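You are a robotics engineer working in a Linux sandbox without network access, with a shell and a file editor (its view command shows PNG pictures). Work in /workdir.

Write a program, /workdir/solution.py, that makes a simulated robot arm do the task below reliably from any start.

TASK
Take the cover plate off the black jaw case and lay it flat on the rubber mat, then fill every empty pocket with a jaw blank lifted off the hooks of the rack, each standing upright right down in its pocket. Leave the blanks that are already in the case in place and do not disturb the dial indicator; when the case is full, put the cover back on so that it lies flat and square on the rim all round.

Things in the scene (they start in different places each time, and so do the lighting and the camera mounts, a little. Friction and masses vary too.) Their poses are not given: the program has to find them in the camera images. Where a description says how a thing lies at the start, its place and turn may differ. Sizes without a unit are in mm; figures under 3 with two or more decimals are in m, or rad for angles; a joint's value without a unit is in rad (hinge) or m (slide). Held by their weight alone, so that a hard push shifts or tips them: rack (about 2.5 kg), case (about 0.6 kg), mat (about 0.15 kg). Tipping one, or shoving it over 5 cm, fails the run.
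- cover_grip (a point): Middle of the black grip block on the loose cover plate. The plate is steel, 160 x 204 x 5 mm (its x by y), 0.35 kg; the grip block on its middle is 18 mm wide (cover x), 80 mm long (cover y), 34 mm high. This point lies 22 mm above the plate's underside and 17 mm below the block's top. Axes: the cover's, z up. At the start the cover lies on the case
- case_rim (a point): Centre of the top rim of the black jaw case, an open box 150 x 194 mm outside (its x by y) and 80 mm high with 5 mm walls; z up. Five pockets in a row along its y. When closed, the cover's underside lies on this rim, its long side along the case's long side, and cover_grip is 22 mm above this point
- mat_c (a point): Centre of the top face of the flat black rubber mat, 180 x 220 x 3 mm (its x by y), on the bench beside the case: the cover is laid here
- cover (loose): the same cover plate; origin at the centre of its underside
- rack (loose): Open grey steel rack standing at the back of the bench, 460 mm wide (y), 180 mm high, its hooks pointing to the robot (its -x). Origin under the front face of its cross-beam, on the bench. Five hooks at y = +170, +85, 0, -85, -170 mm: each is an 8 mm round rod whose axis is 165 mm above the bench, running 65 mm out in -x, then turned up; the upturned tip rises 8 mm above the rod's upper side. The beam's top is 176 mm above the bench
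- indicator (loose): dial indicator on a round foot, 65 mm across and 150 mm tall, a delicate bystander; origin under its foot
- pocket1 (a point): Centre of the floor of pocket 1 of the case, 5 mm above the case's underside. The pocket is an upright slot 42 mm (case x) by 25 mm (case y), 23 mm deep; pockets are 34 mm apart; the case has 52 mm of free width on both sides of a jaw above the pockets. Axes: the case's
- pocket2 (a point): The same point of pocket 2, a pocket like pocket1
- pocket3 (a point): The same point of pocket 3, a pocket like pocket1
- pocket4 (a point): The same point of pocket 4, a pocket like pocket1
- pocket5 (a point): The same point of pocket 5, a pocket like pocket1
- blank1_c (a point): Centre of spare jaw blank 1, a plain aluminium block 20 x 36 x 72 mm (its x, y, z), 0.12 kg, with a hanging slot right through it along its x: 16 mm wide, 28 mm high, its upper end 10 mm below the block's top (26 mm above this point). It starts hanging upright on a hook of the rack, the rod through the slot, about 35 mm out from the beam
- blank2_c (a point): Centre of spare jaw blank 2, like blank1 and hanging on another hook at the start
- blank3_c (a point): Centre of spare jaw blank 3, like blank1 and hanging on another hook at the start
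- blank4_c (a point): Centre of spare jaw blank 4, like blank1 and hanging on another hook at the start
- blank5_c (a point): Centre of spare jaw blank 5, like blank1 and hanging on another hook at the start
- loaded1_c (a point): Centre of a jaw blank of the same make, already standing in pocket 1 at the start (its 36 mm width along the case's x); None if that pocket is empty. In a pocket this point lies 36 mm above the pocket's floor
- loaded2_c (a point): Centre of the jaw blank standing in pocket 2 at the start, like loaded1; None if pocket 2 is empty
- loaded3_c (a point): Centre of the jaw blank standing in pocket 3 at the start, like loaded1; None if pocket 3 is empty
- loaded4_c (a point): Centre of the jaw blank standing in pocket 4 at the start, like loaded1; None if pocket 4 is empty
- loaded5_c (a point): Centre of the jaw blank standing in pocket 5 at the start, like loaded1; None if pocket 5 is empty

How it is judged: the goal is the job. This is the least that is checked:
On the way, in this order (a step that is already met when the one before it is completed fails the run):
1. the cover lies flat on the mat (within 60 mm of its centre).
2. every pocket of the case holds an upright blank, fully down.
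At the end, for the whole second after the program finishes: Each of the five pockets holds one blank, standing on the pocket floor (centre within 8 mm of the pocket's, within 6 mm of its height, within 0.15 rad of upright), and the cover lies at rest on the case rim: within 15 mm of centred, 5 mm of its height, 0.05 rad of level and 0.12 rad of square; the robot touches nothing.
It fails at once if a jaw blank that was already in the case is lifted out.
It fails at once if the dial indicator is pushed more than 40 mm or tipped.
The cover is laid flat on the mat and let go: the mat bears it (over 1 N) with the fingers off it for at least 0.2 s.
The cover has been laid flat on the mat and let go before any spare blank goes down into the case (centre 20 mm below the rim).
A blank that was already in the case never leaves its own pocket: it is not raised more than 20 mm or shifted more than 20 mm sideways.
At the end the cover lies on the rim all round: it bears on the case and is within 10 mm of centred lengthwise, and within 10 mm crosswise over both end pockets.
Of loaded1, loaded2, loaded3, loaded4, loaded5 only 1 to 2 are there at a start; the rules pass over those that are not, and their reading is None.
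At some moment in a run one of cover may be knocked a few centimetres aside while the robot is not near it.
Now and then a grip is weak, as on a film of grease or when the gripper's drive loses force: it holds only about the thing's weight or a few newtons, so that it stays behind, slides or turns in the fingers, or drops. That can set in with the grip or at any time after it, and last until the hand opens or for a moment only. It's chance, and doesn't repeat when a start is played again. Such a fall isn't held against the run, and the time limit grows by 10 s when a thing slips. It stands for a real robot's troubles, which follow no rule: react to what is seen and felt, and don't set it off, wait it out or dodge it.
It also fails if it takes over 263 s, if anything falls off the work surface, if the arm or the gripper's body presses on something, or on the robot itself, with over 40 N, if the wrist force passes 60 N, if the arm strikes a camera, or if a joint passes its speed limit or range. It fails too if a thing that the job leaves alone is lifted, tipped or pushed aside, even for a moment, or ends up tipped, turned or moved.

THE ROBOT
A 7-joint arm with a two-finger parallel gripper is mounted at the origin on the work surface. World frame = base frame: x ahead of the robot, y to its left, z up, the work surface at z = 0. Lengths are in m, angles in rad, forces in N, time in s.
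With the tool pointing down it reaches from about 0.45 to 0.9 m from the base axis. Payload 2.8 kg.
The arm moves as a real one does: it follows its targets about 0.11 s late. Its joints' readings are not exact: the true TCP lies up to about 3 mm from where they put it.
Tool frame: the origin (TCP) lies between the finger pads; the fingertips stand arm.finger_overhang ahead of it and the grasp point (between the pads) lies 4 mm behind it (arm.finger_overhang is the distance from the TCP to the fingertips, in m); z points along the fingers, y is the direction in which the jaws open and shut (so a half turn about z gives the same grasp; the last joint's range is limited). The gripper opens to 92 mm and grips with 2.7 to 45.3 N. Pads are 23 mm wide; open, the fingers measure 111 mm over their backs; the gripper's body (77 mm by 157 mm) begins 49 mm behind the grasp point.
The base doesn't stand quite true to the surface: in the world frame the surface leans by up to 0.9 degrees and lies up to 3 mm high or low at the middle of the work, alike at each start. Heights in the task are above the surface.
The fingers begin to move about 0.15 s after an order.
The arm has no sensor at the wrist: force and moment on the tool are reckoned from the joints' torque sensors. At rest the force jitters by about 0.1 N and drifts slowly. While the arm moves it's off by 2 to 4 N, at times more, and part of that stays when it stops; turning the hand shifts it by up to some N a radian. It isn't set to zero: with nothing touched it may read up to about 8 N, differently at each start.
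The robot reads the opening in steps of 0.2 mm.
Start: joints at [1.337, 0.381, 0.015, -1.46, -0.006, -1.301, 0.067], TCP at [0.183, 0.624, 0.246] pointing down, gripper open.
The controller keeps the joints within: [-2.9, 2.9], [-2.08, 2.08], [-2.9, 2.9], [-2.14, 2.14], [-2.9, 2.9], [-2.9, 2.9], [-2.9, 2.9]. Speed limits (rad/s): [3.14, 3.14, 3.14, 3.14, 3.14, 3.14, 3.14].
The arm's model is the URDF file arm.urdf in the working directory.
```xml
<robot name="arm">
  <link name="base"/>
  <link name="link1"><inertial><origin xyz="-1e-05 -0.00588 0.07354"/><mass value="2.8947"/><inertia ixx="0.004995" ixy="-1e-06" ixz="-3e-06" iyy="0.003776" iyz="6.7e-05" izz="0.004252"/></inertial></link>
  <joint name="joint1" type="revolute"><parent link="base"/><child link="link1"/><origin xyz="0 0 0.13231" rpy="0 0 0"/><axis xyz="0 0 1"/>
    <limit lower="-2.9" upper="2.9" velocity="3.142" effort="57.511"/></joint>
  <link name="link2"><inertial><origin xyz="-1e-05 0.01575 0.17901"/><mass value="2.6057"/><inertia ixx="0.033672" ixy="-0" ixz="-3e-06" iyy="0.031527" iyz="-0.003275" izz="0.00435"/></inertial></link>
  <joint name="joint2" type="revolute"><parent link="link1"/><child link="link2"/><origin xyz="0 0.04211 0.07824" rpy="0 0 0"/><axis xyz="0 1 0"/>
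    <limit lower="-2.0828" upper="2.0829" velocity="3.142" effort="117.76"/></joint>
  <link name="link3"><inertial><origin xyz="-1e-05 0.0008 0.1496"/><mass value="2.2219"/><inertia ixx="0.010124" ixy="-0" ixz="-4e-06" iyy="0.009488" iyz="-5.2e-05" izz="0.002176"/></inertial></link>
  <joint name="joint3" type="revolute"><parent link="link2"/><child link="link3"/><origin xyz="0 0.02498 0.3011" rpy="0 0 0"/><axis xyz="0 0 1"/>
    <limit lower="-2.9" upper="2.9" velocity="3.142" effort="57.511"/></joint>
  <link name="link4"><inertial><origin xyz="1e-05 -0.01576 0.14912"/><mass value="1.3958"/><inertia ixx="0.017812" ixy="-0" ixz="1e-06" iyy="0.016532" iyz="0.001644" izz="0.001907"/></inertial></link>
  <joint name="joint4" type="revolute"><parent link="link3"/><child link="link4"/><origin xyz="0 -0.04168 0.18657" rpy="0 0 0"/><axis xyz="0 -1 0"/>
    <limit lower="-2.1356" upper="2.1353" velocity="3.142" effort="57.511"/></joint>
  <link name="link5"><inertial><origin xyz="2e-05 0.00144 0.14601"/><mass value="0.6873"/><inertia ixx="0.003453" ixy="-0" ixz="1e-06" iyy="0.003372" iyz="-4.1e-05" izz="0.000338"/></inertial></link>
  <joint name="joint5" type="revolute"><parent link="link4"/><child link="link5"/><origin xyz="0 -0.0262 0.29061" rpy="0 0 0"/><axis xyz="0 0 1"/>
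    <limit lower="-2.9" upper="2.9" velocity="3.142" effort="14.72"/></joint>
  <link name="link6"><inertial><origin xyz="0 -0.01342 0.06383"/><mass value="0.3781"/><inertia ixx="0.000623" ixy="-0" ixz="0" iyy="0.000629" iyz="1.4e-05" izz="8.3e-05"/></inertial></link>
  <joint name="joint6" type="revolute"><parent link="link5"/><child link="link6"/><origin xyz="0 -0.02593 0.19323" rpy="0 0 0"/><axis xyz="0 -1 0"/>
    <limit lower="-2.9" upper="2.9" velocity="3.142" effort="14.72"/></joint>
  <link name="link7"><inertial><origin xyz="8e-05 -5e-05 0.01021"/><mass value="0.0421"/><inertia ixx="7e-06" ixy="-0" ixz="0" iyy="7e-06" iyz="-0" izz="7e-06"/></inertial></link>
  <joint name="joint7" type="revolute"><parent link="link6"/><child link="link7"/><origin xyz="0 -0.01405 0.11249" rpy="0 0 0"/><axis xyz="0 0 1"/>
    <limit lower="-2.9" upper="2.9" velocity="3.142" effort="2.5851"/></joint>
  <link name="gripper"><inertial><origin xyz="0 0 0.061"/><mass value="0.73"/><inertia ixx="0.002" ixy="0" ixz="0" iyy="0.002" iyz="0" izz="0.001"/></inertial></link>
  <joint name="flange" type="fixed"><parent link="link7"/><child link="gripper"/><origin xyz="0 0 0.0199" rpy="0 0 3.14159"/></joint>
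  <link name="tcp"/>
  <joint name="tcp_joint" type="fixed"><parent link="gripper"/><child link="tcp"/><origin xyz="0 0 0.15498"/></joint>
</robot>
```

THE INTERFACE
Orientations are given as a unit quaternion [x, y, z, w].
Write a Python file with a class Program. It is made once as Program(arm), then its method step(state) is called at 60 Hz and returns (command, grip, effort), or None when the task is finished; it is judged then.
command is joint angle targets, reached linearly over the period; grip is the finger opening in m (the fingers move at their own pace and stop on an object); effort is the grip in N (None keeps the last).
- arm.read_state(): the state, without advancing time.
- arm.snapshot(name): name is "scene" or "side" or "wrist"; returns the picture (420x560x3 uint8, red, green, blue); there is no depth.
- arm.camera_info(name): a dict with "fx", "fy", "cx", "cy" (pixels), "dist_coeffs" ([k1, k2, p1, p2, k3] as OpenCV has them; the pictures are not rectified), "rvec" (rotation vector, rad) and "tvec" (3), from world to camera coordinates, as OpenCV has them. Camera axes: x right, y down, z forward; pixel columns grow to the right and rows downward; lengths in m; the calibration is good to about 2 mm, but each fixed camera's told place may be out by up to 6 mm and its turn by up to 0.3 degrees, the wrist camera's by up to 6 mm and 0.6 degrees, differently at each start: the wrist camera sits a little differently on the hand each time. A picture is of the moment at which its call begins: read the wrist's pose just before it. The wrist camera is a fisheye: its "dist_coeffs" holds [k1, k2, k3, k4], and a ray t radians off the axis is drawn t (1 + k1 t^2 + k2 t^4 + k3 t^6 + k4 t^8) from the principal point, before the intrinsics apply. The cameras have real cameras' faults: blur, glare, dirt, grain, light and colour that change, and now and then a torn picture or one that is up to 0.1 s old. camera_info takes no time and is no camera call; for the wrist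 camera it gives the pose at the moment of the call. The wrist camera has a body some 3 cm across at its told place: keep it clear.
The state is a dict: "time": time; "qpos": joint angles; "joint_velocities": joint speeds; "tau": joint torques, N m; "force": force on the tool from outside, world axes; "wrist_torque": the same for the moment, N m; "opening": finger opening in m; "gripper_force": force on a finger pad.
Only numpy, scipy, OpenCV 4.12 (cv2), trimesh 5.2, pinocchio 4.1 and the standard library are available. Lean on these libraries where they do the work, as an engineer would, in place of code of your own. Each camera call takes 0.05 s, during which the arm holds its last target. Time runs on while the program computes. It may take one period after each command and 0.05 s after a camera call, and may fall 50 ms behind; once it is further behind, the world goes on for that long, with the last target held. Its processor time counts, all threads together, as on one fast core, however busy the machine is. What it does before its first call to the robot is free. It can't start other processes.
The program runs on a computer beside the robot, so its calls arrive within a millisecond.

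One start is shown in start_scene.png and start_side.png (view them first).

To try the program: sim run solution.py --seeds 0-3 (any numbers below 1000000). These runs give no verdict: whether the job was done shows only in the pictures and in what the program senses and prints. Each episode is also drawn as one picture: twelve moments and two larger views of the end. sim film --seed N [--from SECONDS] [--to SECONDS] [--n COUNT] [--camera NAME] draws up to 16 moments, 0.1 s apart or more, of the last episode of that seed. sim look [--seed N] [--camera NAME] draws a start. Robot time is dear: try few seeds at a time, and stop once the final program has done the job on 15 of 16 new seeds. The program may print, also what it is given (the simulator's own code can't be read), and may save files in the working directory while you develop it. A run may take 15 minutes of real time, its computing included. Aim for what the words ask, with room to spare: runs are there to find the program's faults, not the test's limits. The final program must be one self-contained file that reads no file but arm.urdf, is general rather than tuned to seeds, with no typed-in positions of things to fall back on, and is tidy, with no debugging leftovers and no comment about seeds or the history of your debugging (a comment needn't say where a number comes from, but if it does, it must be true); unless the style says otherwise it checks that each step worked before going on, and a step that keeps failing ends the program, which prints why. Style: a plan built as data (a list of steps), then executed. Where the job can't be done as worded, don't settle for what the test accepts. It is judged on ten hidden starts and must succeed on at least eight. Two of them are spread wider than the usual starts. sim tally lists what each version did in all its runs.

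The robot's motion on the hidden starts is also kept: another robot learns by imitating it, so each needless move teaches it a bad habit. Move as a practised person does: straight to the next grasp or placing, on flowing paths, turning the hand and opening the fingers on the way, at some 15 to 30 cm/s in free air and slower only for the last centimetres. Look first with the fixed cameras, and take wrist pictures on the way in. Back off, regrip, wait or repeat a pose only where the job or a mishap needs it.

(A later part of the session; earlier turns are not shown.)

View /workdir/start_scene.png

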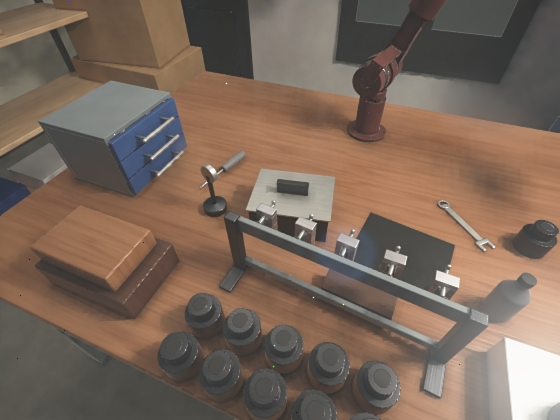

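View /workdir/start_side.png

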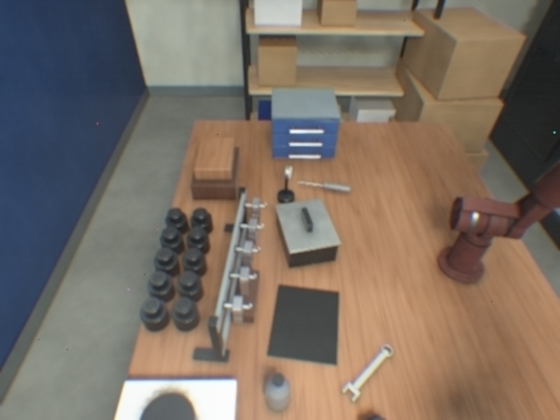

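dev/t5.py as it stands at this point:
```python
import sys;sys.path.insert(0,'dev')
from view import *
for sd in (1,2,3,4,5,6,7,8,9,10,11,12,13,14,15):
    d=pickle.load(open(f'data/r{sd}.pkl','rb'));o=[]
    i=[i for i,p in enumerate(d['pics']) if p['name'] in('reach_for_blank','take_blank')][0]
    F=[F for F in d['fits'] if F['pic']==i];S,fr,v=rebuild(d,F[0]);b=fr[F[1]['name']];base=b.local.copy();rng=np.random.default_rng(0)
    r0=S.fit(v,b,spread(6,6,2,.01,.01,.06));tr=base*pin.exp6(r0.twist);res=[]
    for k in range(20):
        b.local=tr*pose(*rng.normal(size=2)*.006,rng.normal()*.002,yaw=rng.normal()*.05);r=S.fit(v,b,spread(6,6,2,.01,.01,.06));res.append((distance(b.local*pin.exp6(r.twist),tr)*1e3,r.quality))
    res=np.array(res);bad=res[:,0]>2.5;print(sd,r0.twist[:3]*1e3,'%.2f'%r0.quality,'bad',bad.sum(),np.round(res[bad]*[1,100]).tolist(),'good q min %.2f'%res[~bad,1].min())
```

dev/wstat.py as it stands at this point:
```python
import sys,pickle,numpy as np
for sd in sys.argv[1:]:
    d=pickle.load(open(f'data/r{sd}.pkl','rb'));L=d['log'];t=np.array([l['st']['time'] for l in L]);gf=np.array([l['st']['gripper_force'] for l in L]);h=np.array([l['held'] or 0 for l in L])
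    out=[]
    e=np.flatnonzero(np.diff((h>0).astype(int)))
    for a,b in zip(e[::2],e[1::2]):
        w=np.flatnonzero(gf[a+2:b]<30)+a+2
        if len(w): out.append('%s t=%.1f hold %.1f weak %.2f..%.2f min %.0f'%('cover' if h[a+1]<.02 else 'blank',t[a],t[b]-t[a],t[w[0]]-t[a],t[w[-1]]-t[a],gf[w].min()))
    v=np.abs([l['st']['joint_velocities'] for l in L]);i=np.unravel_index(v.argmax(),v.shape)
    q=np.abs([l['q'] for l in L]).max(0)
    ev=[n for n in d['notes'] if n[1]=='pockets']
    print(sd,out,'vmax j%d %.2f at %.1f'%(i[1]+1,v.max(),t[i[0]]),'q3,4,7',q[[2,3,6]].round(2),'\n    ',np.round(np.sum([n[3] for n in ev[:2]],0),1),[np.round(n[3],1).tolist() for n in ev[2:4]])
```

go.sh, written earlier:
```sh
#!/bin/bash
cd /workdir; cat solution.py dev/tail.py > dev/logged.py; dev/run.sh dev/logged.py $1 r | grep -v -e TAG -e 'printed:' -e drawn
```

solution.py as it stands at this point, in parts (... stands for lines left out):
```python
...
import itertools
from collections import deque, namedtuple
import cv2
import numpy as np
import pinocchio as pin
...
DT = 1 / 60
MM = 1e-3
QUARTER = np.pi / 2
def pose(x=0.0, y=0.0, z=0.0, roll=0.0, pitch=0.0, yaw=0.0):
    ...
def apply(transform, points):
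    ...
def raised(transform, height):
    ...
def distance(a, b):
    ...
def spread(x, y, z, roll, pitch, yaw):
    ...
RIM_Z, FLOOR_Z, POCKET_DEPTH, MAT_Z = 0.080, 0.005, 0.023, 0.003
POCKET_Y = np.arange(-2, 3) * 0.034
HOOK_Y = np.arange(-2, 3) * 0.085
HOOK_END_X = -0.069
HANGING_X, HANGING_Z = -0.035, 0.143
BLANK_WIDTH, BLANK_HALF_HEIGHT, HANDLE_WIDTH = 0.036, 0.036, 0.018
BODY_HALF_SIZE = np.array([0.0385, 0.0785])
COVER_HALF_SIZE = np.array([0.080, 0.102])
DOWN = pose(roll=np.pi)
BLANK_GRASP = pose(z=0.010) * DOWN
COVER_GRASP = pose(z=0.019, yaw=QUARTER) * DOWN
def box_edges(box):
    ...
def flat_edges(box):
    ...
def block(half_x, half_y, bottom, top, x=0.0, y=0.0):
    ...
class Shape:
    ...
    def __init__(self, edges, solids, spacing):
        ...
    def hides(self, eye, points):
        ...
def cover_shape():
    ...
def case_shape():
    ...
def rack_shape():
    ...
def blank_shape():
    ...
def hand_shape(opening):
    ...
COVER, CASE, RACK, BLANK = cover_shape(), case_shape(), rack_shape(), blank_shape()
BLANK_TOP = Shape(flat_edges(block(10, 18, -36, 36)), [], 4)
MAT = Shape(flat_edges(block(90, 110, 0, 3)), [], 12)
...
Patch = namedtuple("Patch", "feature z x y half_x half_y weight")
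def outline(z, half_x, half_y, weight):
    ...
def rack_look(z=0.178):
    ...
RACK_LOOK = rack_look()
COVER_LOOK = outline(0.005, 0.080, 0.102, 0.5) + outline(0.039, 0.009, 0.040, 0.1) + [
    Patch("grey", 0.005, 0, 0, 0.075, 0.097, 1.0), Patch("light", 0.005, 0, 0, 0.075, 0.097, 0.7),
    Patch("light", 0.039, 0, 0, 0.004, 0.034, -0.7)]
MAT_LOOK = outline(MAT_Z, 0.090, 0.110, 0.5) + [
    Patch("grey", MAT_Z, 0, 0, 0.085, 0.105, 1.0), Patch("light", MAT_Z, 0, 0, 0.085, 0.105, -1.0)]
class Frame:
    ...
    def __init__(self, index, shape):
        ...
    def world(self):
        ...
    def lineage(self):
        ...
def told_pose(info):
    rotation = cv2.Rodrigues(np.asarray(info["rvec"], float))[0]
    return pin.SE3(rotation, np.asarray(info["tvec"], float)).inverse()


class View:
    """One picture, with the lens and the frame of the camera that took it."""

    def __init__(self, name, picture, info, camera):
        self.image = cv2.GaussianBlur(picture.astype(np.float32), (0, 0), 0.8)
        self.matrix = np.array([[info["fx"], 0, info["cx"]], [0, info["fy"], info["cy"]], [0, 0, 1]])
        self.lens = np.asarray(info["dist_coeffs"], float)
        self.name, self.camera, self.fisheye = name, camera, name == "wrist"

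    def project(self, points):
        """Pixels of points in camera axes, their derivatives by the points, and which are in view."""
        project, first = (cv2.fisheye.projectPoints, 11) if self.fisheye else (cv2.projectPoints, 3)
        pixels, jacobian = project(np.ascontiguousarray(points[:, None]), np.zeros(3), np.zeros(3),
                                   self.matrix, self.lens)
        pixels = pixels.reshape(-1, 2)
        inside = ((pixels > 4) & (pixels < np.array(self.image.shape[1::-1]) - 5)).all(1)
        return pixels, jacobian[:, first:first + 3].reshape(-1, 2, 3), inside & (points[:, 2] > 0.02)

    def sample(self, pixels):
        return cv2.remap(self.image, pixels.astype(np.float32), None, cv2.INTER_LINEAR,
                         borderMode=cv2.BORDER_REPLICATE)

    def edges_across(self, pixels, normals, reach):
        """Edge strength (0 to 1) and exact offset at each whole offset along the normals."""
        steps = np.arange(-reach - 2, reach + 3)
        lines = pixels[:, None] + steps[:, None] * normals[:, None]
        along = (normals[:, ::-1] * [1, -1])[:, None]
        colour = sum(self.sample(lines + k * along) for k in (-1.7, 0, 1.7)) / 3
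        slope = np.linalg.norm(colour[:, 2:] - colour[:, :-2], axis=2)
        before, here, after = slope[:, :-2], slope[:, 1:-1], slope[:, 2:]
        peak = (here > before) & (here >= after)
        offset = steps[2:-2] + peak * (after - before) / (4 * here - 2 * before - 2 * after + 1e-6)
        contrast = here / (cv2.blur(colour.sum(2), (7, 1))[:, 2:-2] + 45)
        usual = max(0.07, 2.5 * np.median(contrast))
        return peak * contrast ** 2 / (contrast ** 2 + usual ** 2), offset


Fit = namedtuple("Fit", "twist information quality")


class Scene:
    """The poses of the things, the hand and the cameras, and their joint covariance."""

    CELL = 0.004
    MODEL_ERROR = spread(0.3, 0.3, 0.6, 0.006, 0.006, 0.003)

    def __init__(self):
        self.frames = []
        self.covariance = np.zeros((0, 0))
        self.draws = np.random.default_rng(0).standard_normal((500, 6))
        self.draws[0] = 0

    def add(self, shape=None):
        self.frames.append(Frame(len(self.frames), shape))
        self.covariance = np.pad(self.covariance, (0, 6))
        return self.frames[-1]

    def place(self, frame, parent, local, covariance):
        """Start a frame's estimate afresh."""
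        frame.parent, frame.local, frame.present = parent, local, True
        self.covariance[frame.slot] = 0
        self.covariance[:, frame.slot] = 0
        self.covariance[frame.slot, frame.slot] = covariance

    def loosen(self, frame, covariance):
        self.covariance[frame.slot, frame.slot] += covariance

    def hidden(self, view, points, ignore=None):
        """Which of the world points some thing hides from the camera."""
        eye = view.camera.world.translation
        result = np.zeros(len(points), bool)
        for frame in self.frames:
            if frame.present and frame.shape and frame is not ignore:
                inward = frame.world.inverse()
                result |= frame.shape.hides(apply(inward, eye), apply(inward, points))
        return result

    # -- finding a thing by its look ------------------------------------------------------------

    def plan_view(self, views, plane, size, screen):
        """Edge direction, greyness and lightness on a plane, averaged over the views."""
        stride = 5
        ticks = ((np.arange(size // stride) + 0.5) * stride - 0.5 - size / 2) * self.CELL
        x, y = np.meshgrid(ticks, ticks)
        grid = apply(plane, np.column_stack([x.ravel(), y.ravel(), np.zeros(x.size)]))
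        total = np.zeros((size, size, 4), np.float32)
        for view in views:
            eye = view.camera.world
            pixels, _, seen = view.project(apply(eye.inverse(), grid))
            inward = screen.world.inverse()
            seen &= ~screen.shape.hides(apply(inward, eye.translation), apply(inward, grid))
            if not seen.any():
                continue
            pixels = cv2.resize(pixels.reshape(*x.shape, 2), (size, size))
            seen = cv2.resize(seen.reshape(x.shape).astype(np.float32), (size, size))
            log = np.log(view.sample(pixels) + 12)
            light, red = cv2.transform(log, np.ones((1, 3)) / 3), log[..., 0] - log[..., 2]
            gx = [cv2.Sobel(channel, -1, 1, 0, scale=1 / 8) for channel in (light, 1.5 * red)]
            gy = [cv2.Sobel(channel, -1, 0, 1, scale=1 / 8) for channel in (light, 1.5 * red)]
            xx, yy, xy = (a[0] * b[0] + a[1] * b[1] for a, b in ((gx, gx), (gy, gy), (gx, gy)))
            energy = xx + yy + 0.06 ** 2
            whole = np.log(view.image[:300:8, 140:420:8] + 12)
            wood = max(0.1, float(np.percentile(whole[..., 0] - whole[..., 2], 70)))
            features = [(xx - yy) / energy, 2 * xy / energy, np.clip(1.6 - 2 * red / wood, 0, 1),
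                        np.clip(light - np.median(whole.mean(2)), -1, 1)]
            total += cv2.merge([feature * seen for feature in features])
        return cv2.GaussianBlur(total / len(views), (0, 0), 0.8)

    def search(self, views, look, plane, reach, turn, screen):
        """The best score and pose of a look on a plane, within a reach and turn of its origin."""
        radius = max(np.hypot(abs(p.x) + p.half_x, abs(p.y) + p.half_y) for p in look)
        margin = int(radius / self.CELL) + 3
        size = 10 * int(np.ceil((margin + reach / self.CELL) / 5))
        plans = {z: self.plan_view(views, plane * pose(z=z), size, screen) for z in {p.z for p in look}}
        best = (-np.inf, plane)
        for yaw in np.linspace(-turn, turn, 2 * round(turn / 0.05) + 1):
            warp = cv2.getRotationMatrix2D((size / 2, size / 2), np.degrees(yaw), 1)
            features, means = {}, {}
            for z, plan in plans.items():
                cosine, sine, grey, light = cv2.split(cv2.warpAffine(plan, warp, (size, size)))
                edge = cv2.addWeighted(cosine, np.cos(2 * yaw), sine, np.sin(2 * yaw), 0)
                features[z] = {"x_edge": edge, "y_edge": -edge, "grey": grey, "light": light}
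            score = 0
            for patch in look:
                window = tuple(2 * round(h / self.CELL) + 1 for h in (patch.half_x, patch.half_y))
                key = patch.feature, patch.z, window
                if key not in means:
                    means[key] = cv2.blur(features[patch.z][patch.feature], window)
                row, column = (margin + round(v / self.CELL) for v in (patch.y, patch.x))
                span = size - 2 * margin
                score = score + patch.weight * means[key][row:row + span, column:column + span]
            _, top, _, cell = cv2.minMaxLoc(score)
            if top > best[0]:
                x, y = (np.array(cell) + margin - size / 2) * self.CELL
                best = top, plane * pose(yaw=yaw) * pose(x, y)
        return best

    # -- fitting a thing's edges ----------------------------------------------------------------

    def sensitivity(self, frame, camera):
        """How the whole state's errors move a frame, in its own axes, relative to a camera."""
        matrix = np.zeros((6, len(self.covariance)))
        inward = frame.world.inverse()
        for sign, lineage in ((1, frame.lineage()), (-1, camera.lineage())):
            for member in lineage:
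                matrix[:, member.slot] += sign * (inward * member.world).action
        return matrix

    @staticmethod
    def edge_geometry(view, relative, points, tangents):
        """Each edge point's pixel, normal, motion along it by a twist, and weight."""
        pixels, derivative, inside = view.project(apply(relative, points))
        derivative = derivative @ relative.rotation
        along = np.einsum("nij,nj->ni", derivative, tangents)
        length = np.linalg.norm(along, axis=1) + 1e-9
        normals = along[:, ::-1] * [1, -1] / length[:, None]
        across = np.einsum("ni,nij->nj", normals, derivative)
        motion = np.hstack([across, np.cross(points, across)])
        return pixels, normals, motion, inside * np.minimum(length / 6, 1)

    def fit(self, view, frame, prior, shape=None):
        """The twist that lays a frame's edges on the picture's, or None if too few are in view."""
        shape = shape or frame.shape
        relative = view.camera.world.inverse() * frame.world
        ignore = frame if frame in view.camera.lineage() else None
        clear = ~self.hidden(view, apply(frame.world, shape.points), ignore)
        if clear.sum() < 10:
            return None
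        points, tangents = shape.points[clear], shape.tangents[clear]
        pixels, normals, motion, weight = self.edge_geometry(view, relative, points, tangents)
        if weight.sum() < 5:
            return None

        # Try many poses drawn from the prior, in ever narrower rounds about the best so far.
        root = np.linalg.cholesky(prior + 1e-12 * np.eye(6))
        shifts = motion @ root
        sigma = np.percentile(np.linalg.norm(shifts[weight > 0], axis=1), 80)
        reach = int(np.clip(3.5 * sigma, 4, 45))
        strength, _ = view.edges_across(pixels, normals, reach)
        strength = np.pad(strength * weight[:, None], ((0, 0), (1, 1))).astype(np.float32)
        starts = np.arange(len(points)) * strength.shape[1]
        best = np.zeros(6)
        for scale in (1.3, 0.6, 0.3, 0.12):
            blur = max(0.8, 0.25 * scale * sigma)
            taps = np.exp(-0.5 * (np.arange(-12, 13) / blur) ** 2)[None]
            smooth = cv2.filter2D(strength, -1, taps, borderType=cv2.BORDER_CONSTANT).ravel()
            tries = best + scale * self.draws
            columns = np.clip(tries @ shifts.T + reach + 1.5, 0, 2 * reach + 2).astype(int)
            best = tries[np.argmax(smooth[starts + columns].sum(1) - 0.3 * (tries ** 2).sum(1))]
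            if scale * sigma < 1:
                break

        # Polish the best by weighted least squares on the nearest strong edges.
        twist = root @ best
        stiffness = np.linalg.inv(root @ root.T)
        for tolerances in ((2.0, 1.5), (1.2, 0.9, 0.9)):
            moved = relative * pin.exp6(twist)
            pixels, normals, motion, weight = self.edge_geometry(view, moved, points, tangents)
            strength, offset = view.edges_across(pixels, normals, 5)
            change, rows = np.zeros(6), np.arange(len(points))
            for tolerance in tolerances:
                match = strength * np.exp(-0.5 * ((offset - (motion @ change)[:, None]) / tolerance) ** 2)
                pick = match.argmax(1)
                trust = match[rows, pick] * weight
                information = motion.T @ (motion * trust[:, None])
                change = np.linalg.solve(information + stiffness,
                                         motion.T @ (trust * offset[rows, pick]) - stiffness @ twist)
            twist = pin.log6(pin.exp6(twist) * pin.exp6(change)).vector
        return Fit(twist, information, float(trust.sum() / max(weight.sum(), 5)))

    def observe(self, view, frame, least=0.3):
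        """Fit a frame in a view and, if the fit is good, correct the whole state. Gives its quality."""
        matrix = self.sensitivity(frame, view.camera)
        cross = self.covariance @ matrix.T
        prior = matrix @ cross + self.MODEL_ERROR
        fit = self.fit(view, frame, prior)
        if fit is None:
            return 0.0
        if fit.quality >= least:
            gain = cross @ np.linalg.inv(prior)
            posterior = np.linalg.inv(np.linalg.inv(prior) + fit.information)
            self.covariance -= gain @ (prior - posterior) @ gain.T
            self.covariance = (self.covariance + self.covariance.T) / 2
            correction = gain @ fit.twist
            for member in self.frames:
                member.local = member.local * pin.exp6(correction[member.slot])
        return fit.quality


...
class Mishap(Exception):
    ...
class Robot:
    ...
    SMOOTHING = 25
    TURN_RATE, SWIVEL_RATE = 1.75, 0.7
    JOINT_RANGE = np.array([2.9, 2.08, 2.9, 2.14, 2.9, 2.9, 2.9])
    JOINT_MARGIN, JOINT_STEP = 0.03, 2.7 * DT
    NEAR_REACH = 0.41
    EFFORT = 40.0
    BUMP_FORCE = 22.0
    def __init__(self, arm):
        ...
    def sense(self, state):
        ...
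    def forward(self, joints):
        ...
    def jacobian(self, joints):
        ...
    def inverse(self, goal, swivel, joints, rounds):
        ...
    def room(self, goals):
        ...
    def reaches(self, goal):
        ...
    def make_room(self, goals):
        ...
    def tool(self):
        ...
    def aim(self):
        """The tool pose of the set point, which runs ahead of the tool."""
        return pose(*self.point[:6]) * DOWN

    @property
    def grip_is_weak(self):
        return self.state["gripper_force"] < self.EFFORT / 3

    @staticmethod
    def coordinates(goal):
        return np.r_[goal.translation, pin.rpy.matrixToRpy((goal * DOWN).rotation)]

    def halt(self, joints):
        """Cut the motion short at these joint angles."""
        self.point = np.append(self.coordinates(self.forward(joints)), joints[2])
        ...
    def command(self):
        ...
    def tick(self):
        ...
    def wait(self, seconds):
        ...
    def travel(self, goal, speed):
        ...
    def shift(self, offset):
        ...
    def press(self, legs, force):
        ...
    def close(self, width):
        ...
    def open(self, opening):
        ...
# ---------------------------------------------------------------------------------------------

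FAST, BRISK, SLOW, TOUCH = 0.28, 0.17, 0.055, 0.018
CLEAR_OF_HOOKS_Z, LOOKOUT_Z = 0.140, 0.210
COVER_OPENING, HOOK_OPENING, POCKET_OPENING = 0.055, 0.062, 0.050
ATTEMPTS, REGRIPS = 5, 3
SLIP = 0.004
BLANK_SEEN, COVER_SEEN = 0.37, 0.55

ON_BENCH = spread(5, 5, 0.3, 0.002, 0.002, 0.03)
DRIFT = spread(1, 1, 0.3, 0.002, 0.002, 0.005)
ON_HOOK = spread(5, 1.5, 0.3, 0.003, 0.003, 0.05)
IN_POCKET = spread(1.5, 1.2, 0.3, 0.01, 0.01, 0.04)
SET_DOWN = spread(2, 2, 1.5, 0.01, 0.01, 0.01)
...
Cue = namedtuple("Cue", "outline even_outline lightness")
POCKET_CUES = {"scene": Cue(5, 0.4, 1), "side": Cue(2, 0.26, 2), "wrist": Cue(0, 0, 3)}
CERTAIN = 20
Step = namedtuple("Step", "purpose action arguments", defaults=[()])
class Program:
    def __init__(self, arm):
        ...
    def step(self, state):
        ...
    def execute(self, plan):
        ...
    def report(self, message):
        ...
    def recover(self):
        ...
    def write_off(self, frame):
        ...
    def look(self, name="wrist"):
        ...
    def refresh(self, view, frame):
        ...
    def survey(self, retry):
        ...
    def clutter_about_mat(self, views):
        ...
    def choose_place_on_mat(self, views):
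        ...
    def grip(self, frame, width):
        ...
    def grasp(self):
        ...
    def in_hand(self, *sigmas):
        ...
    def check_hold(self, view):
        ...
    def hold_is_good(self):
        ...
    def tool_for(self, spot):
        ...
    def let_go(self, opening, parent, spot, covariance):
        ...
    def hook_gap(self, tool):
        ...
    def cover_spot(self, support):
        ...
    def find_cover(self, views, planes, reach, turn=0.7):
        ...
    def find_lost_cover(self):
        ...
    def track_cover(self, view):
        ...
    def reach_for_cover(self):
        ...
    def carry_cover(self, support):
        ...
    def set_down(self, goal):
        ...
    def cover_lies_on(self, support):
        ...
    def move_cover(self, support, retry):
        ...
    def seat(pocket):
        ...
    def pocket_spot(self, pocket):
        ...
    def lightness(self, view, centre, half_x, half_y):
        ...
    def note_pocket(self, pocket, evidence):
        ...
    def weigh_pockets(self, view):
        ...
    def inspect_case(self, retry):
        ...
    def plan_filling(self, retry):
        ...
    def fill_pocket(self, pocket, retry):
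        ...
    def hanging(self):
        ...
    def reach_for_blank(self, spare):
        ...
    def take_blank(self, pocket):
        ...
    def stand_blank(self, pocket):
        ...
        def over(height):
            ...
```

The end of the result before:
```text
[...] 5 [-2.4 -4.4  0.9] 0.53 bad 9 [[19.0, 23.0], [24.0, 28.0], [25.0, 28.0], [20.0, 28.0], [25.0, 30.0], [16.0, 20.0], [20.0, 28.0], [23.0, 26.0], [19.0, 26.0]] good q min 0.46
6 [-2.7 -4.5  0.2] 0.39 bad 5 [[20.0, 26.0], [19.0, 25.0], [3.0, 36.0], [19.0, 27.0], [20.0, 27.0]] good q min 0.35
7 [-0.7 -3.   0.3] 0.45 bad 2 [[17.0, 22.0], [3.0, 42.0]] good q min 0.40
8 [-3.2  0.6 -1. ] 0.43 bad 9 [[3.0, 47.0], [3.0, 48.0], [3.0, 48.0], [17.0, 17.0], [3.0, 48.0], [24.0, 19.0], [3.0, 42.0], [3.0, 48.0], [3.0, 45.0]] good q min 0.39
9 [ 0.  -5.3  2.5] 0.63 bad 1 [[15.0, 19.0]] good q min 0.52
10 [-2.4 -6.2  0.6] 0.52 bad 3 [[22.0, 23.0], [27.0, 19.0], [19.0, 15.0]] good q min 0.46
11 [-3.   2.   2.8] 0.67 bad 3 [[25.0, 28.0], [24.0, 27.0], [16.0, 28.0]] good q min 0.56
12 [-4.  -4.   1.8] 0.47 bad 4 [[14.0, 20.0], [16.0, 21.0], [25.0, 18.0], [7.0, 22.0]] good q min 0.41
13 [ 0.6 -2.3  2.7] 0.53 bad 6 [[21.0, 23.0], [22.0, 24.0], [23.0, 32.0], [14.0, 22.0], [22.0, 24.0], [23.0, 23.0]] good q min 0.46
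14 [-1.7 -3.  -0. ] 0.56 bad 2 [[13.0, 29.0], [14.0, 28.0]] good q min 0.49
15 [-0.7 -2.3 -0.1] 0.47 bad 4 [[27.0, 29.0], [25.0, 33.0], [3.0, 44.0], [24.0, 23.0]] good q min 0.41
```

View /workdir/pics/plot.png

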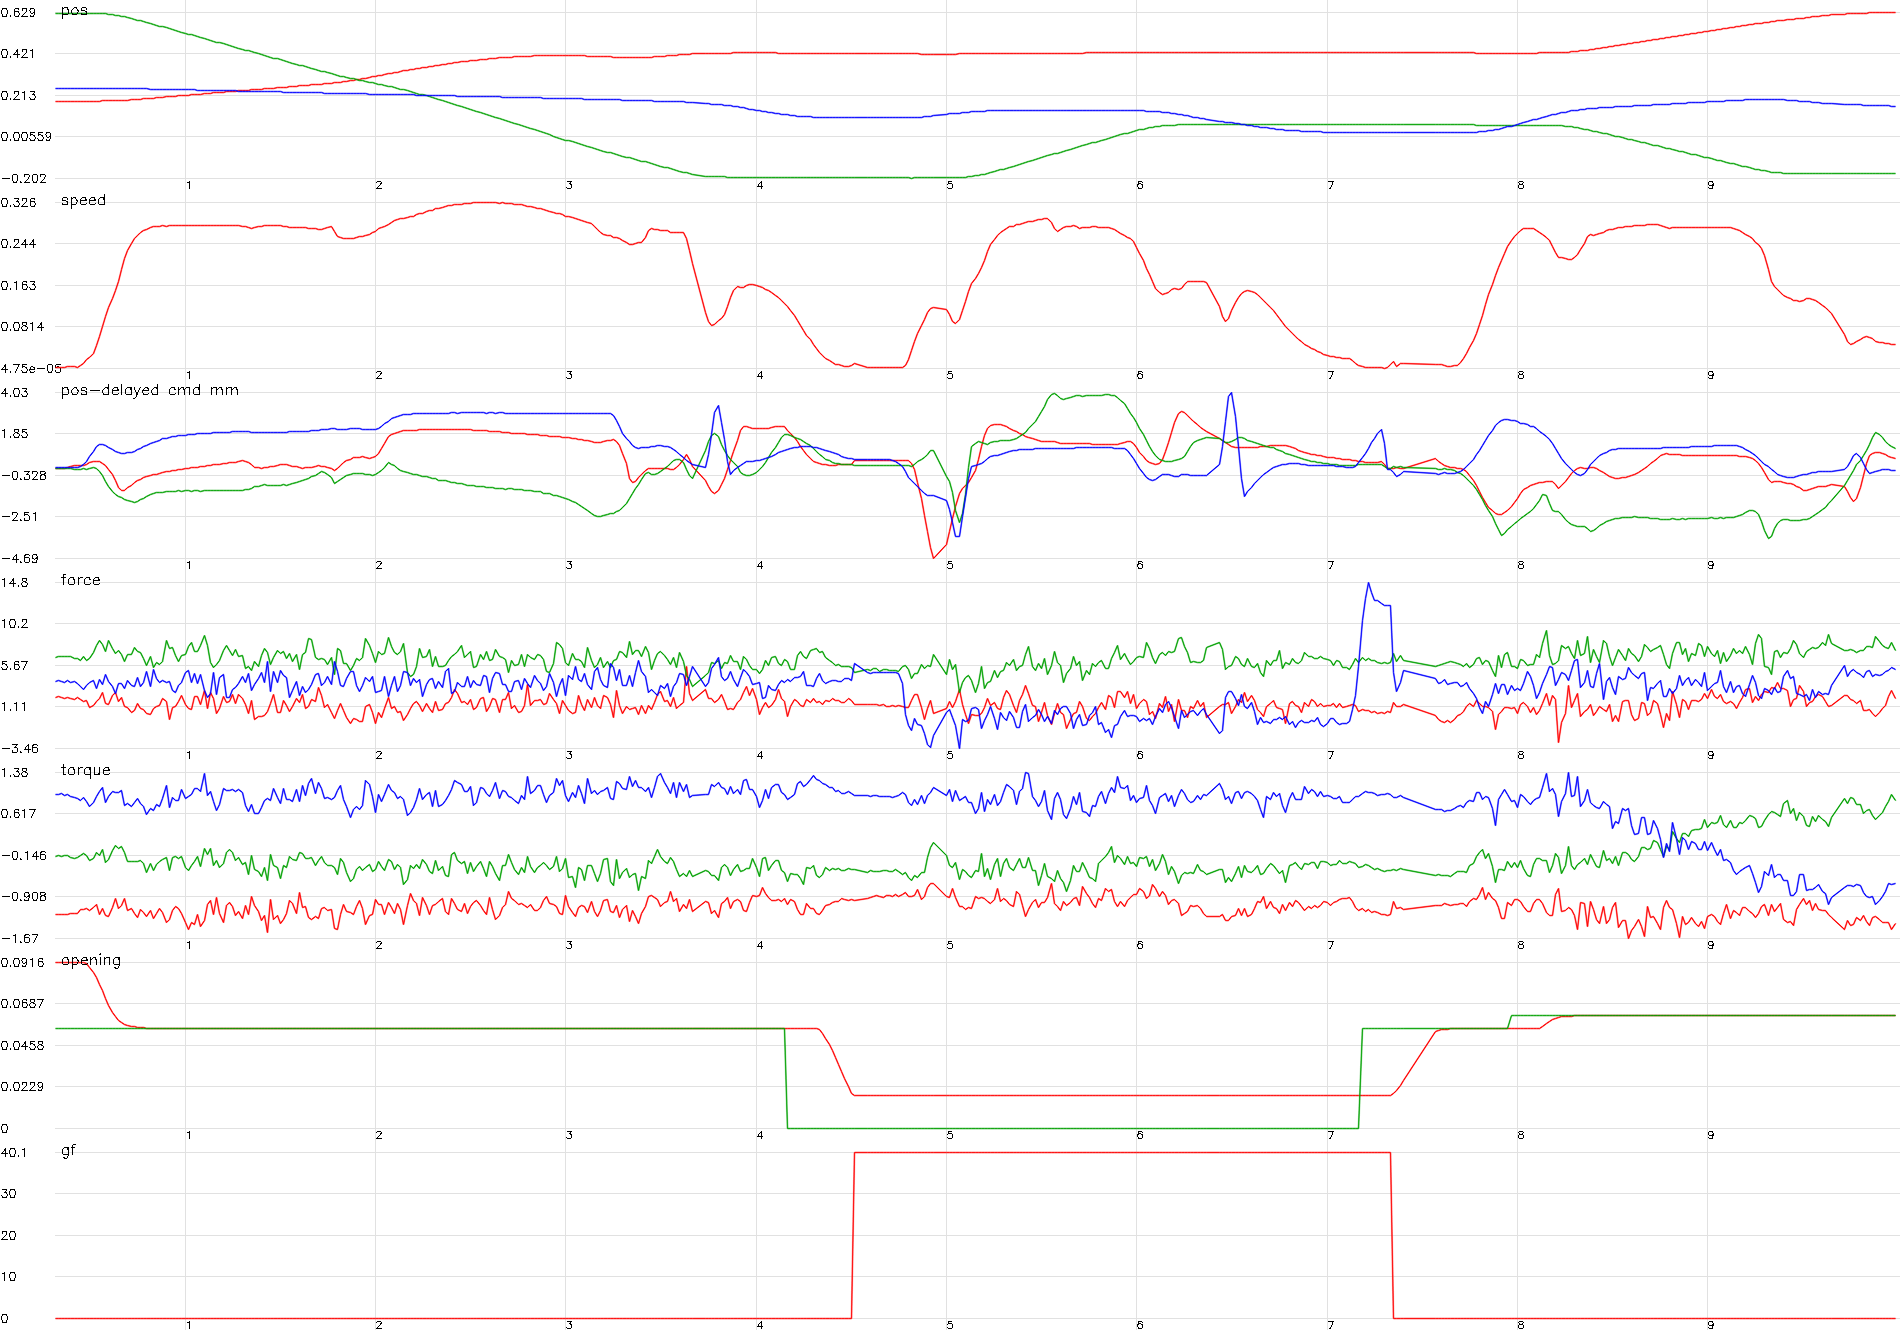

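```bash
cd /workdir; python3 - <<'E'
s=open('solution.py').read()
i=s.index("    @staticmethod\n    def edge_geometry");j=s.index("    def observe")
s=s[:i]+'''    def fit(self, view, frame, prior, shape=None):
        """The twist that lays a frame's edges on the picture's, or None if too few are in view."""
        shape = shape or frame.shape
        ignore = frame if frame in view.camera.lineage() else None
        clear = ~self.hidden(view, apply(frame.world, shape.points), ignore)
        if clear.sum() < 10:
            return None
        relative = view.camera.world.actInv(frame.world)
        return EdgeMatch(view, relative, shape.points[clear], shape.tangents[clear], prior).best_fit()

'''+s[j:]
i=s.index('Fit = namedtuple');j=s.index("class Scene:")
s=s[:i]+'''Fit = namedtuple("Fit", "twist information quality")


class EdgeMatch:
    """Fits edge points to a view. Poses are counted from the expected one, in deviations of the prior."""

    DRAWS = np.vstack([np.zeros(6), np.random.default_rng(0).standard_normal((400, 6))])
    PRIOR_COST = 0.3

    def __init__(self, view, expected, points, tangents, prior):
        self.view, self.expected, self.points, self.tangents = view, expected, points, tangents
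        self.root = np.linalg.cholesky(prior + 1e-12 * np.eye(6))

    def geometry(self, deviation):
        """Each edge point's pixel, normal, motion along the normal by a twist, and weight."""
        relative = self.expected * pin.exp6(self.root @ deviation)
        pixels, derivative, inside = self.view.project(apply(relative, self.points))
        derivative = derivative @ relative.rotation
        along = np.einsum("nij,nj->ni", derivative, self.tangents)
        length = np.linalg.norm(along, axis=1) + 1e-9
        normals = along[:, ::-1] * [1, -1] / length[:, None]
        across = np.einsum("ni,nij->nj", normals, derivative)
        motion = np.hstack([across, np.cross(self.points, across)])
        return pixels, normals, motion, inside * np.minimum(length / 6, 1)

    def best_fit(self):
        """Start from the expected pose, and from a ring around it if the prior is wide."""
        _, _, motion, weight = self.geometry(np.zeros(6))
        if weight.sum() < 5:
            return None
        shifts = (motion @ self.root)[weight > 0]
        sigma = np.percentile(np.linalg.norm(shifts, axis=1), 80)
        starts, scale = [np.zeros(6)], 1.3
        if sigma > 6:
            widest = np.linalg.svd(shifts, full_matrices=False)[2][:2]
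            angles = np.arange(6) * np.pi / 3
            starts, scale = starts + list(1.5 * np.column_stack([np.cos(angles), np.sin(angles)]) @ widest), 0.9
        results = [self.polish(self.explore(start, scale, sigma)) for start in starts]
        return max(results, key=lambda result: result[0])[1]

    def explore(self, start, scale, sigma):
        """Try many poses, in ever narrower rounds about the best so far."""
        pixels, normals, motion, weight = self.geometry(start)
        reach = int(np.clip(2.7 * scale * sigma, 4, 40))
        strength, _ = self.view.edges_across(pixels, normals, reach)
        strength = np.pad(strength * weight[:, None], ((0, 0), (1, 1))).astype(np.float32)
        rows, shifts, best = np.arange(len(pixels)) * strength.shape[1], (motion @ self.root).T, start
        for width in scale * 0.45 ** np.arange(4):
            taps = np.exp(-0.5 * (np.arange(-12, 13) / max(0.8, 0.25 * width * sigma)) ** 2)
            smooth = cv2.filter2D(strength, -1, taps[None], borderType=cv2.BORDER_CONSTANT).ravel()
            tries = best + width * self.DRAWS
            columns = np.clip((tries - start) @ shifts + reach + 1.5, 0, 2 * reach + 2).astype(int)
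            best = tries[np.argmax(smooth[rows + columns].sum(1) - self.PRIOR_COST * (tries ** 2).sum(1))]
            if width * sigma < 1:
                break
        return best

    def polish(self, deviation):
        """Weighted least squares on the nearest strong edges. Gives a score and the fit."""
        for tolerances in ((2.0, 1.5), (1.2, 0.9, 0.9)):
            pixels, normals, motion, weight = self.geometry(deviation)
            strength, offset = self.view.edges_across(pixels, normals, 5)
            shifts, change, rows = motion @ self.root, np.zeros(6), np.arange(len(pixels))
            for tolerance in tolerances:
                match = strength * np.exp(-0.5 * ((offset - (shifts @ change)[:, None]) / tolerance) ** 2)
                pick = match.argmax(1)
                trust = match[rows, pick] * weight
                change = np.linalg.solve(shifts.T @ (shifts * trust[:, None]) + np.eye(6),
                                         shifts.T @ (trust * offset[rows, pick]) - deviation)
            deviation = deviation + change
        fit = Fit(self.root @ deviation, motion.T @ (motion * trust[:, None]), trust.sum() / max(weight.sum(), 5))
        return trust.sum() - self.PRIOR_COST * deviation @ deviation, fit


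'''+s[j:]
s=s.replace('''        self.draws = np.random.default_rng(0).standard_normal((500, 6))
        self.draws[0] = 0
''','')
open('solution.py','w').write(s)
E
time python3 dev/t5.py
```

```text
1 [-3.8 -2.3  0.5] 0.39 bad 1 [[3.0, 38.0]] good q min 0.38
2 [-5.4 -6.5  0.6] 0.55 bad 0 [] good q min 0.47
3 [-1.7 -2.2  0.4] 0.45 bad 1 [[4.0, 42.0]] good q min 0.39
4 [ 0.7 -2.4 -0.1] 0.41 bad 2 [[21.0, 34.0], [4.0, 39.0]] good q min 0.38
5 [-2.4 -4.4  1. ] 0.53 bad 0 [] good q min 0.46
6 [-2.6 -4.5  0.4] 0.39 bad 3 [[3.0, 38.0], [3.0, 37.0], [3.0, 38.0]] good q min 0.36
7 [-1.2 -2.9 -0.8] 0.46 bad 2 [[3.0, 41.0], [3.0, 42.0]] good q min 0.42
8 [-2.6  0.1  1.3] 0.48 bad 0 [] good q min 0.42
9 [ 0.  -5.3  2.5] 0.63 bad 0 [] good q min 0.52
10 [-2.4 -6.2  0.6] 0.53 bad 0 [] good q min 0.47
11 [-3.   2.   2.8] 0.68 bad 0 [] good q min 0.54
12 [-3.9 -3.9  2.2] 0.49 bad 0 [] good q min 0.42
13 [ 0.6 -2.3  2.7] 0.54 bad 0 [] good q min 0.47
14 [-1.7 -3.  -0. ] 0.56 bad 0 [] good q min 0.49
15 [-0.7 -2.3 -0.1] 0.48 bad 3 [[3.0, 41.0], [3.0, 46.0], [3.0, 44.0]] good q min 0.41

real	0m20.241s
user	0m19.974s
sys	0m0.552s
```

```bash
cd /workdir; sed -i 's/BLANK_SEEN, COVER_SEEN = 0.37, 0.55/BLANK_SEEN, COVER_SEEN = 0.35, 0.55/' solution.py; dev/go.sh 5,14,16,17,18,19,20,21 || true; python3 dev/wstat.py 5 14 16 17 18 19 20 21; ls -t pics | head -8
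```

```text
seed 5: ran (35.97 s, 0.38 s of it while the program computed)
  peaks (forces smoothed over 0.04 s; joint_speed as a share of its limit): {'wrist_N': 10.84, 'joint_speed': 0.77}
    34.7 s: done: the case is full and closed
seed 14: ran (33.5 s, 0.22 s of it while the program computed)
  peaks (forces smoothed over 0.04 s; joint_speed as a share of its limit): {'wrist_N': 11.73, 'joint_speed': 0.7}
    32.2 s: done: the case is full and closed
seed 16: ran (43.57 s, 0.55 s of it while the program computed)
  peaks (forces smoothed over 0.04 s; joint_speed as a share of its limit): {'wrist_N': 10.53, 'joint_speed': 0.72}
    42.2 s: done: the case is full and closed
seed 17: ran (40.92 s, 0.33 s of it while the program computed)
  peaks (forces smoothed over 0.04 s; joint_speed as a share of its limit): {'wrist_N': 10.25, 'joint_speed': 0.69}
    39.6 s: done: the case is full and closed
seed 18: ran (41.36 s, 1.09 s of it while the program computed)
  peaks (forces smoothed over 0.04 s; joint_speed as a share of its limit): {'wrist_N': 34.87, 'joint_speed': 0.71}
    16.2 s: the grip on the blank is weak, gripping again
    30.6 s: trying to put the cover back on the case, the hand bumped into something
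    32.9 s: trying to put the cover back on the case, the hand bumped into something
    35.4 s: trying to put the cover back on the case, the hand bumped into something
    37.8 s: trying to put the cover back on the case, the hand bumped into something
    40.1 s: trying to put the cover back on the case, the hand bumped into something
    40.1 s: giving up: could not put the cover back on the case in 5 attempts
seed 19: ran (40.87 s, 0.4 s of it while the program computed)
  peaks (forces smoothed over 0.04 s; joint_speed as a share of its limit): {'wrist_N': 10.04, 'joint_speed': 0.73}
    39.5 s: done: the case is full and closed
seed 20: ran (37.48 s, 0.29 s of it while the program computed)
  peaks (forces smoothed over 0.04 s; joint_speed as a share of its limit): {'wrist_N': 10.47, 'joint_speed': 0.65}
    24.2 s: the grip on the blank is weak, gripping again
    36.2 s: done: the case is full and closed
seed 21: ran (40.63 s, 0.2 s of it while the program computed)
  peaks (forces smoothed over 0.04 s; joint_speed as a share of its limit): {'wrist_N': 11.16, 'joint_speed': 0.69}
    39.3 s: done: the case is full and closed
8 run
5 [] vmax j7 2.43 at 8.9 q3,4,7 [0.02 2.11 2.69] 
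     [ 2.7 -1.1  1.6 -1.1 -1.5] [[0.0, 0.0, 1.0, -1.2, -1.2], [0.0, 0.0, 0.0, 0.0, -1.2]]
14 [] vmax j7 2.20 at 7.6 q3,4,7 [0.13 2.1  1.84] 
     [-2.6  2.3 -1.7  2.7 -1.8] [[0.0, 1.2, -1.2, 1.2, -0.2], [0.0, 0.0, 0.0, 1.2, -1.2]]
16 [] vmax j7 2.27 at 15.9 q3,4,7 [0.58 2.11 2.44] 
     [-3.  -2.6 -2.   0.9 -1.6] [[0.0, -0.6, -1.2, 0.2, -1.2], [0.0, 0.0, -1.1, 0.2, -1.2]]
17 [] vmax j7 2.16 at 7.9 q3,4,7 [0.13 2.11 1.98] 
     [-1.6  3.4 -1.7 -1.8 -2.6] [[0.0, 1.2, -1.2, -1.2, -1.2], [0.0, 0.0, 0.0, -1.0, -1.2]]
18 [] vmax j7 2.23 at 7.3 q3,4,7 [0.02 2.08 1.79] 
     [-2.3 -2.1 -2.   3.9  4.1] [[0.0, -0.4, -1.2, 1.2, 1.2], [0.0, 0.0, -0.5, 1.2, 1.2]]
19 [] vmax j7 2.29 at 7.8 q3,4,7 [0.28 2.12 1.84] 
     [-2.1 -0.5 -0.8 -1.7  3.9] [[0.0, -1.0, -1.2, -1.2, 0.5], [0.0, 0.0, -1.2, -1.2, 0.6]]
20 ['blank t=23.6 hold 1.1 weak 0.42..0.50 min 8'] vmax j7 2.03 at 22.1 q3,4,7 [0.28 2.11 2.03] 
     [-3.  -1.4  2.6  2.9 -2. ] [[0.0, -0.9, 1.2, 1.2, -0.3], [0.0, 0.0, 1.2, 1.2, -1.2]]
21 [] vmax j7 2.18 at 7.8 q3,4,7 [0.28 2.1  2.12] 
     [-1.3  1.5 -1.7 -1.7 -1.4] [[0.0, 1.2, -1.2, -0.9, -1.2], [0.0, 0.0, 0.0, -0.9, -1.2]]
film_55_21.png
film_55_20.png
film_55_19.png
film_55_18.png
film_55_17.png
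film_55_16.png
film_55_14.png
film_55_5.png
```

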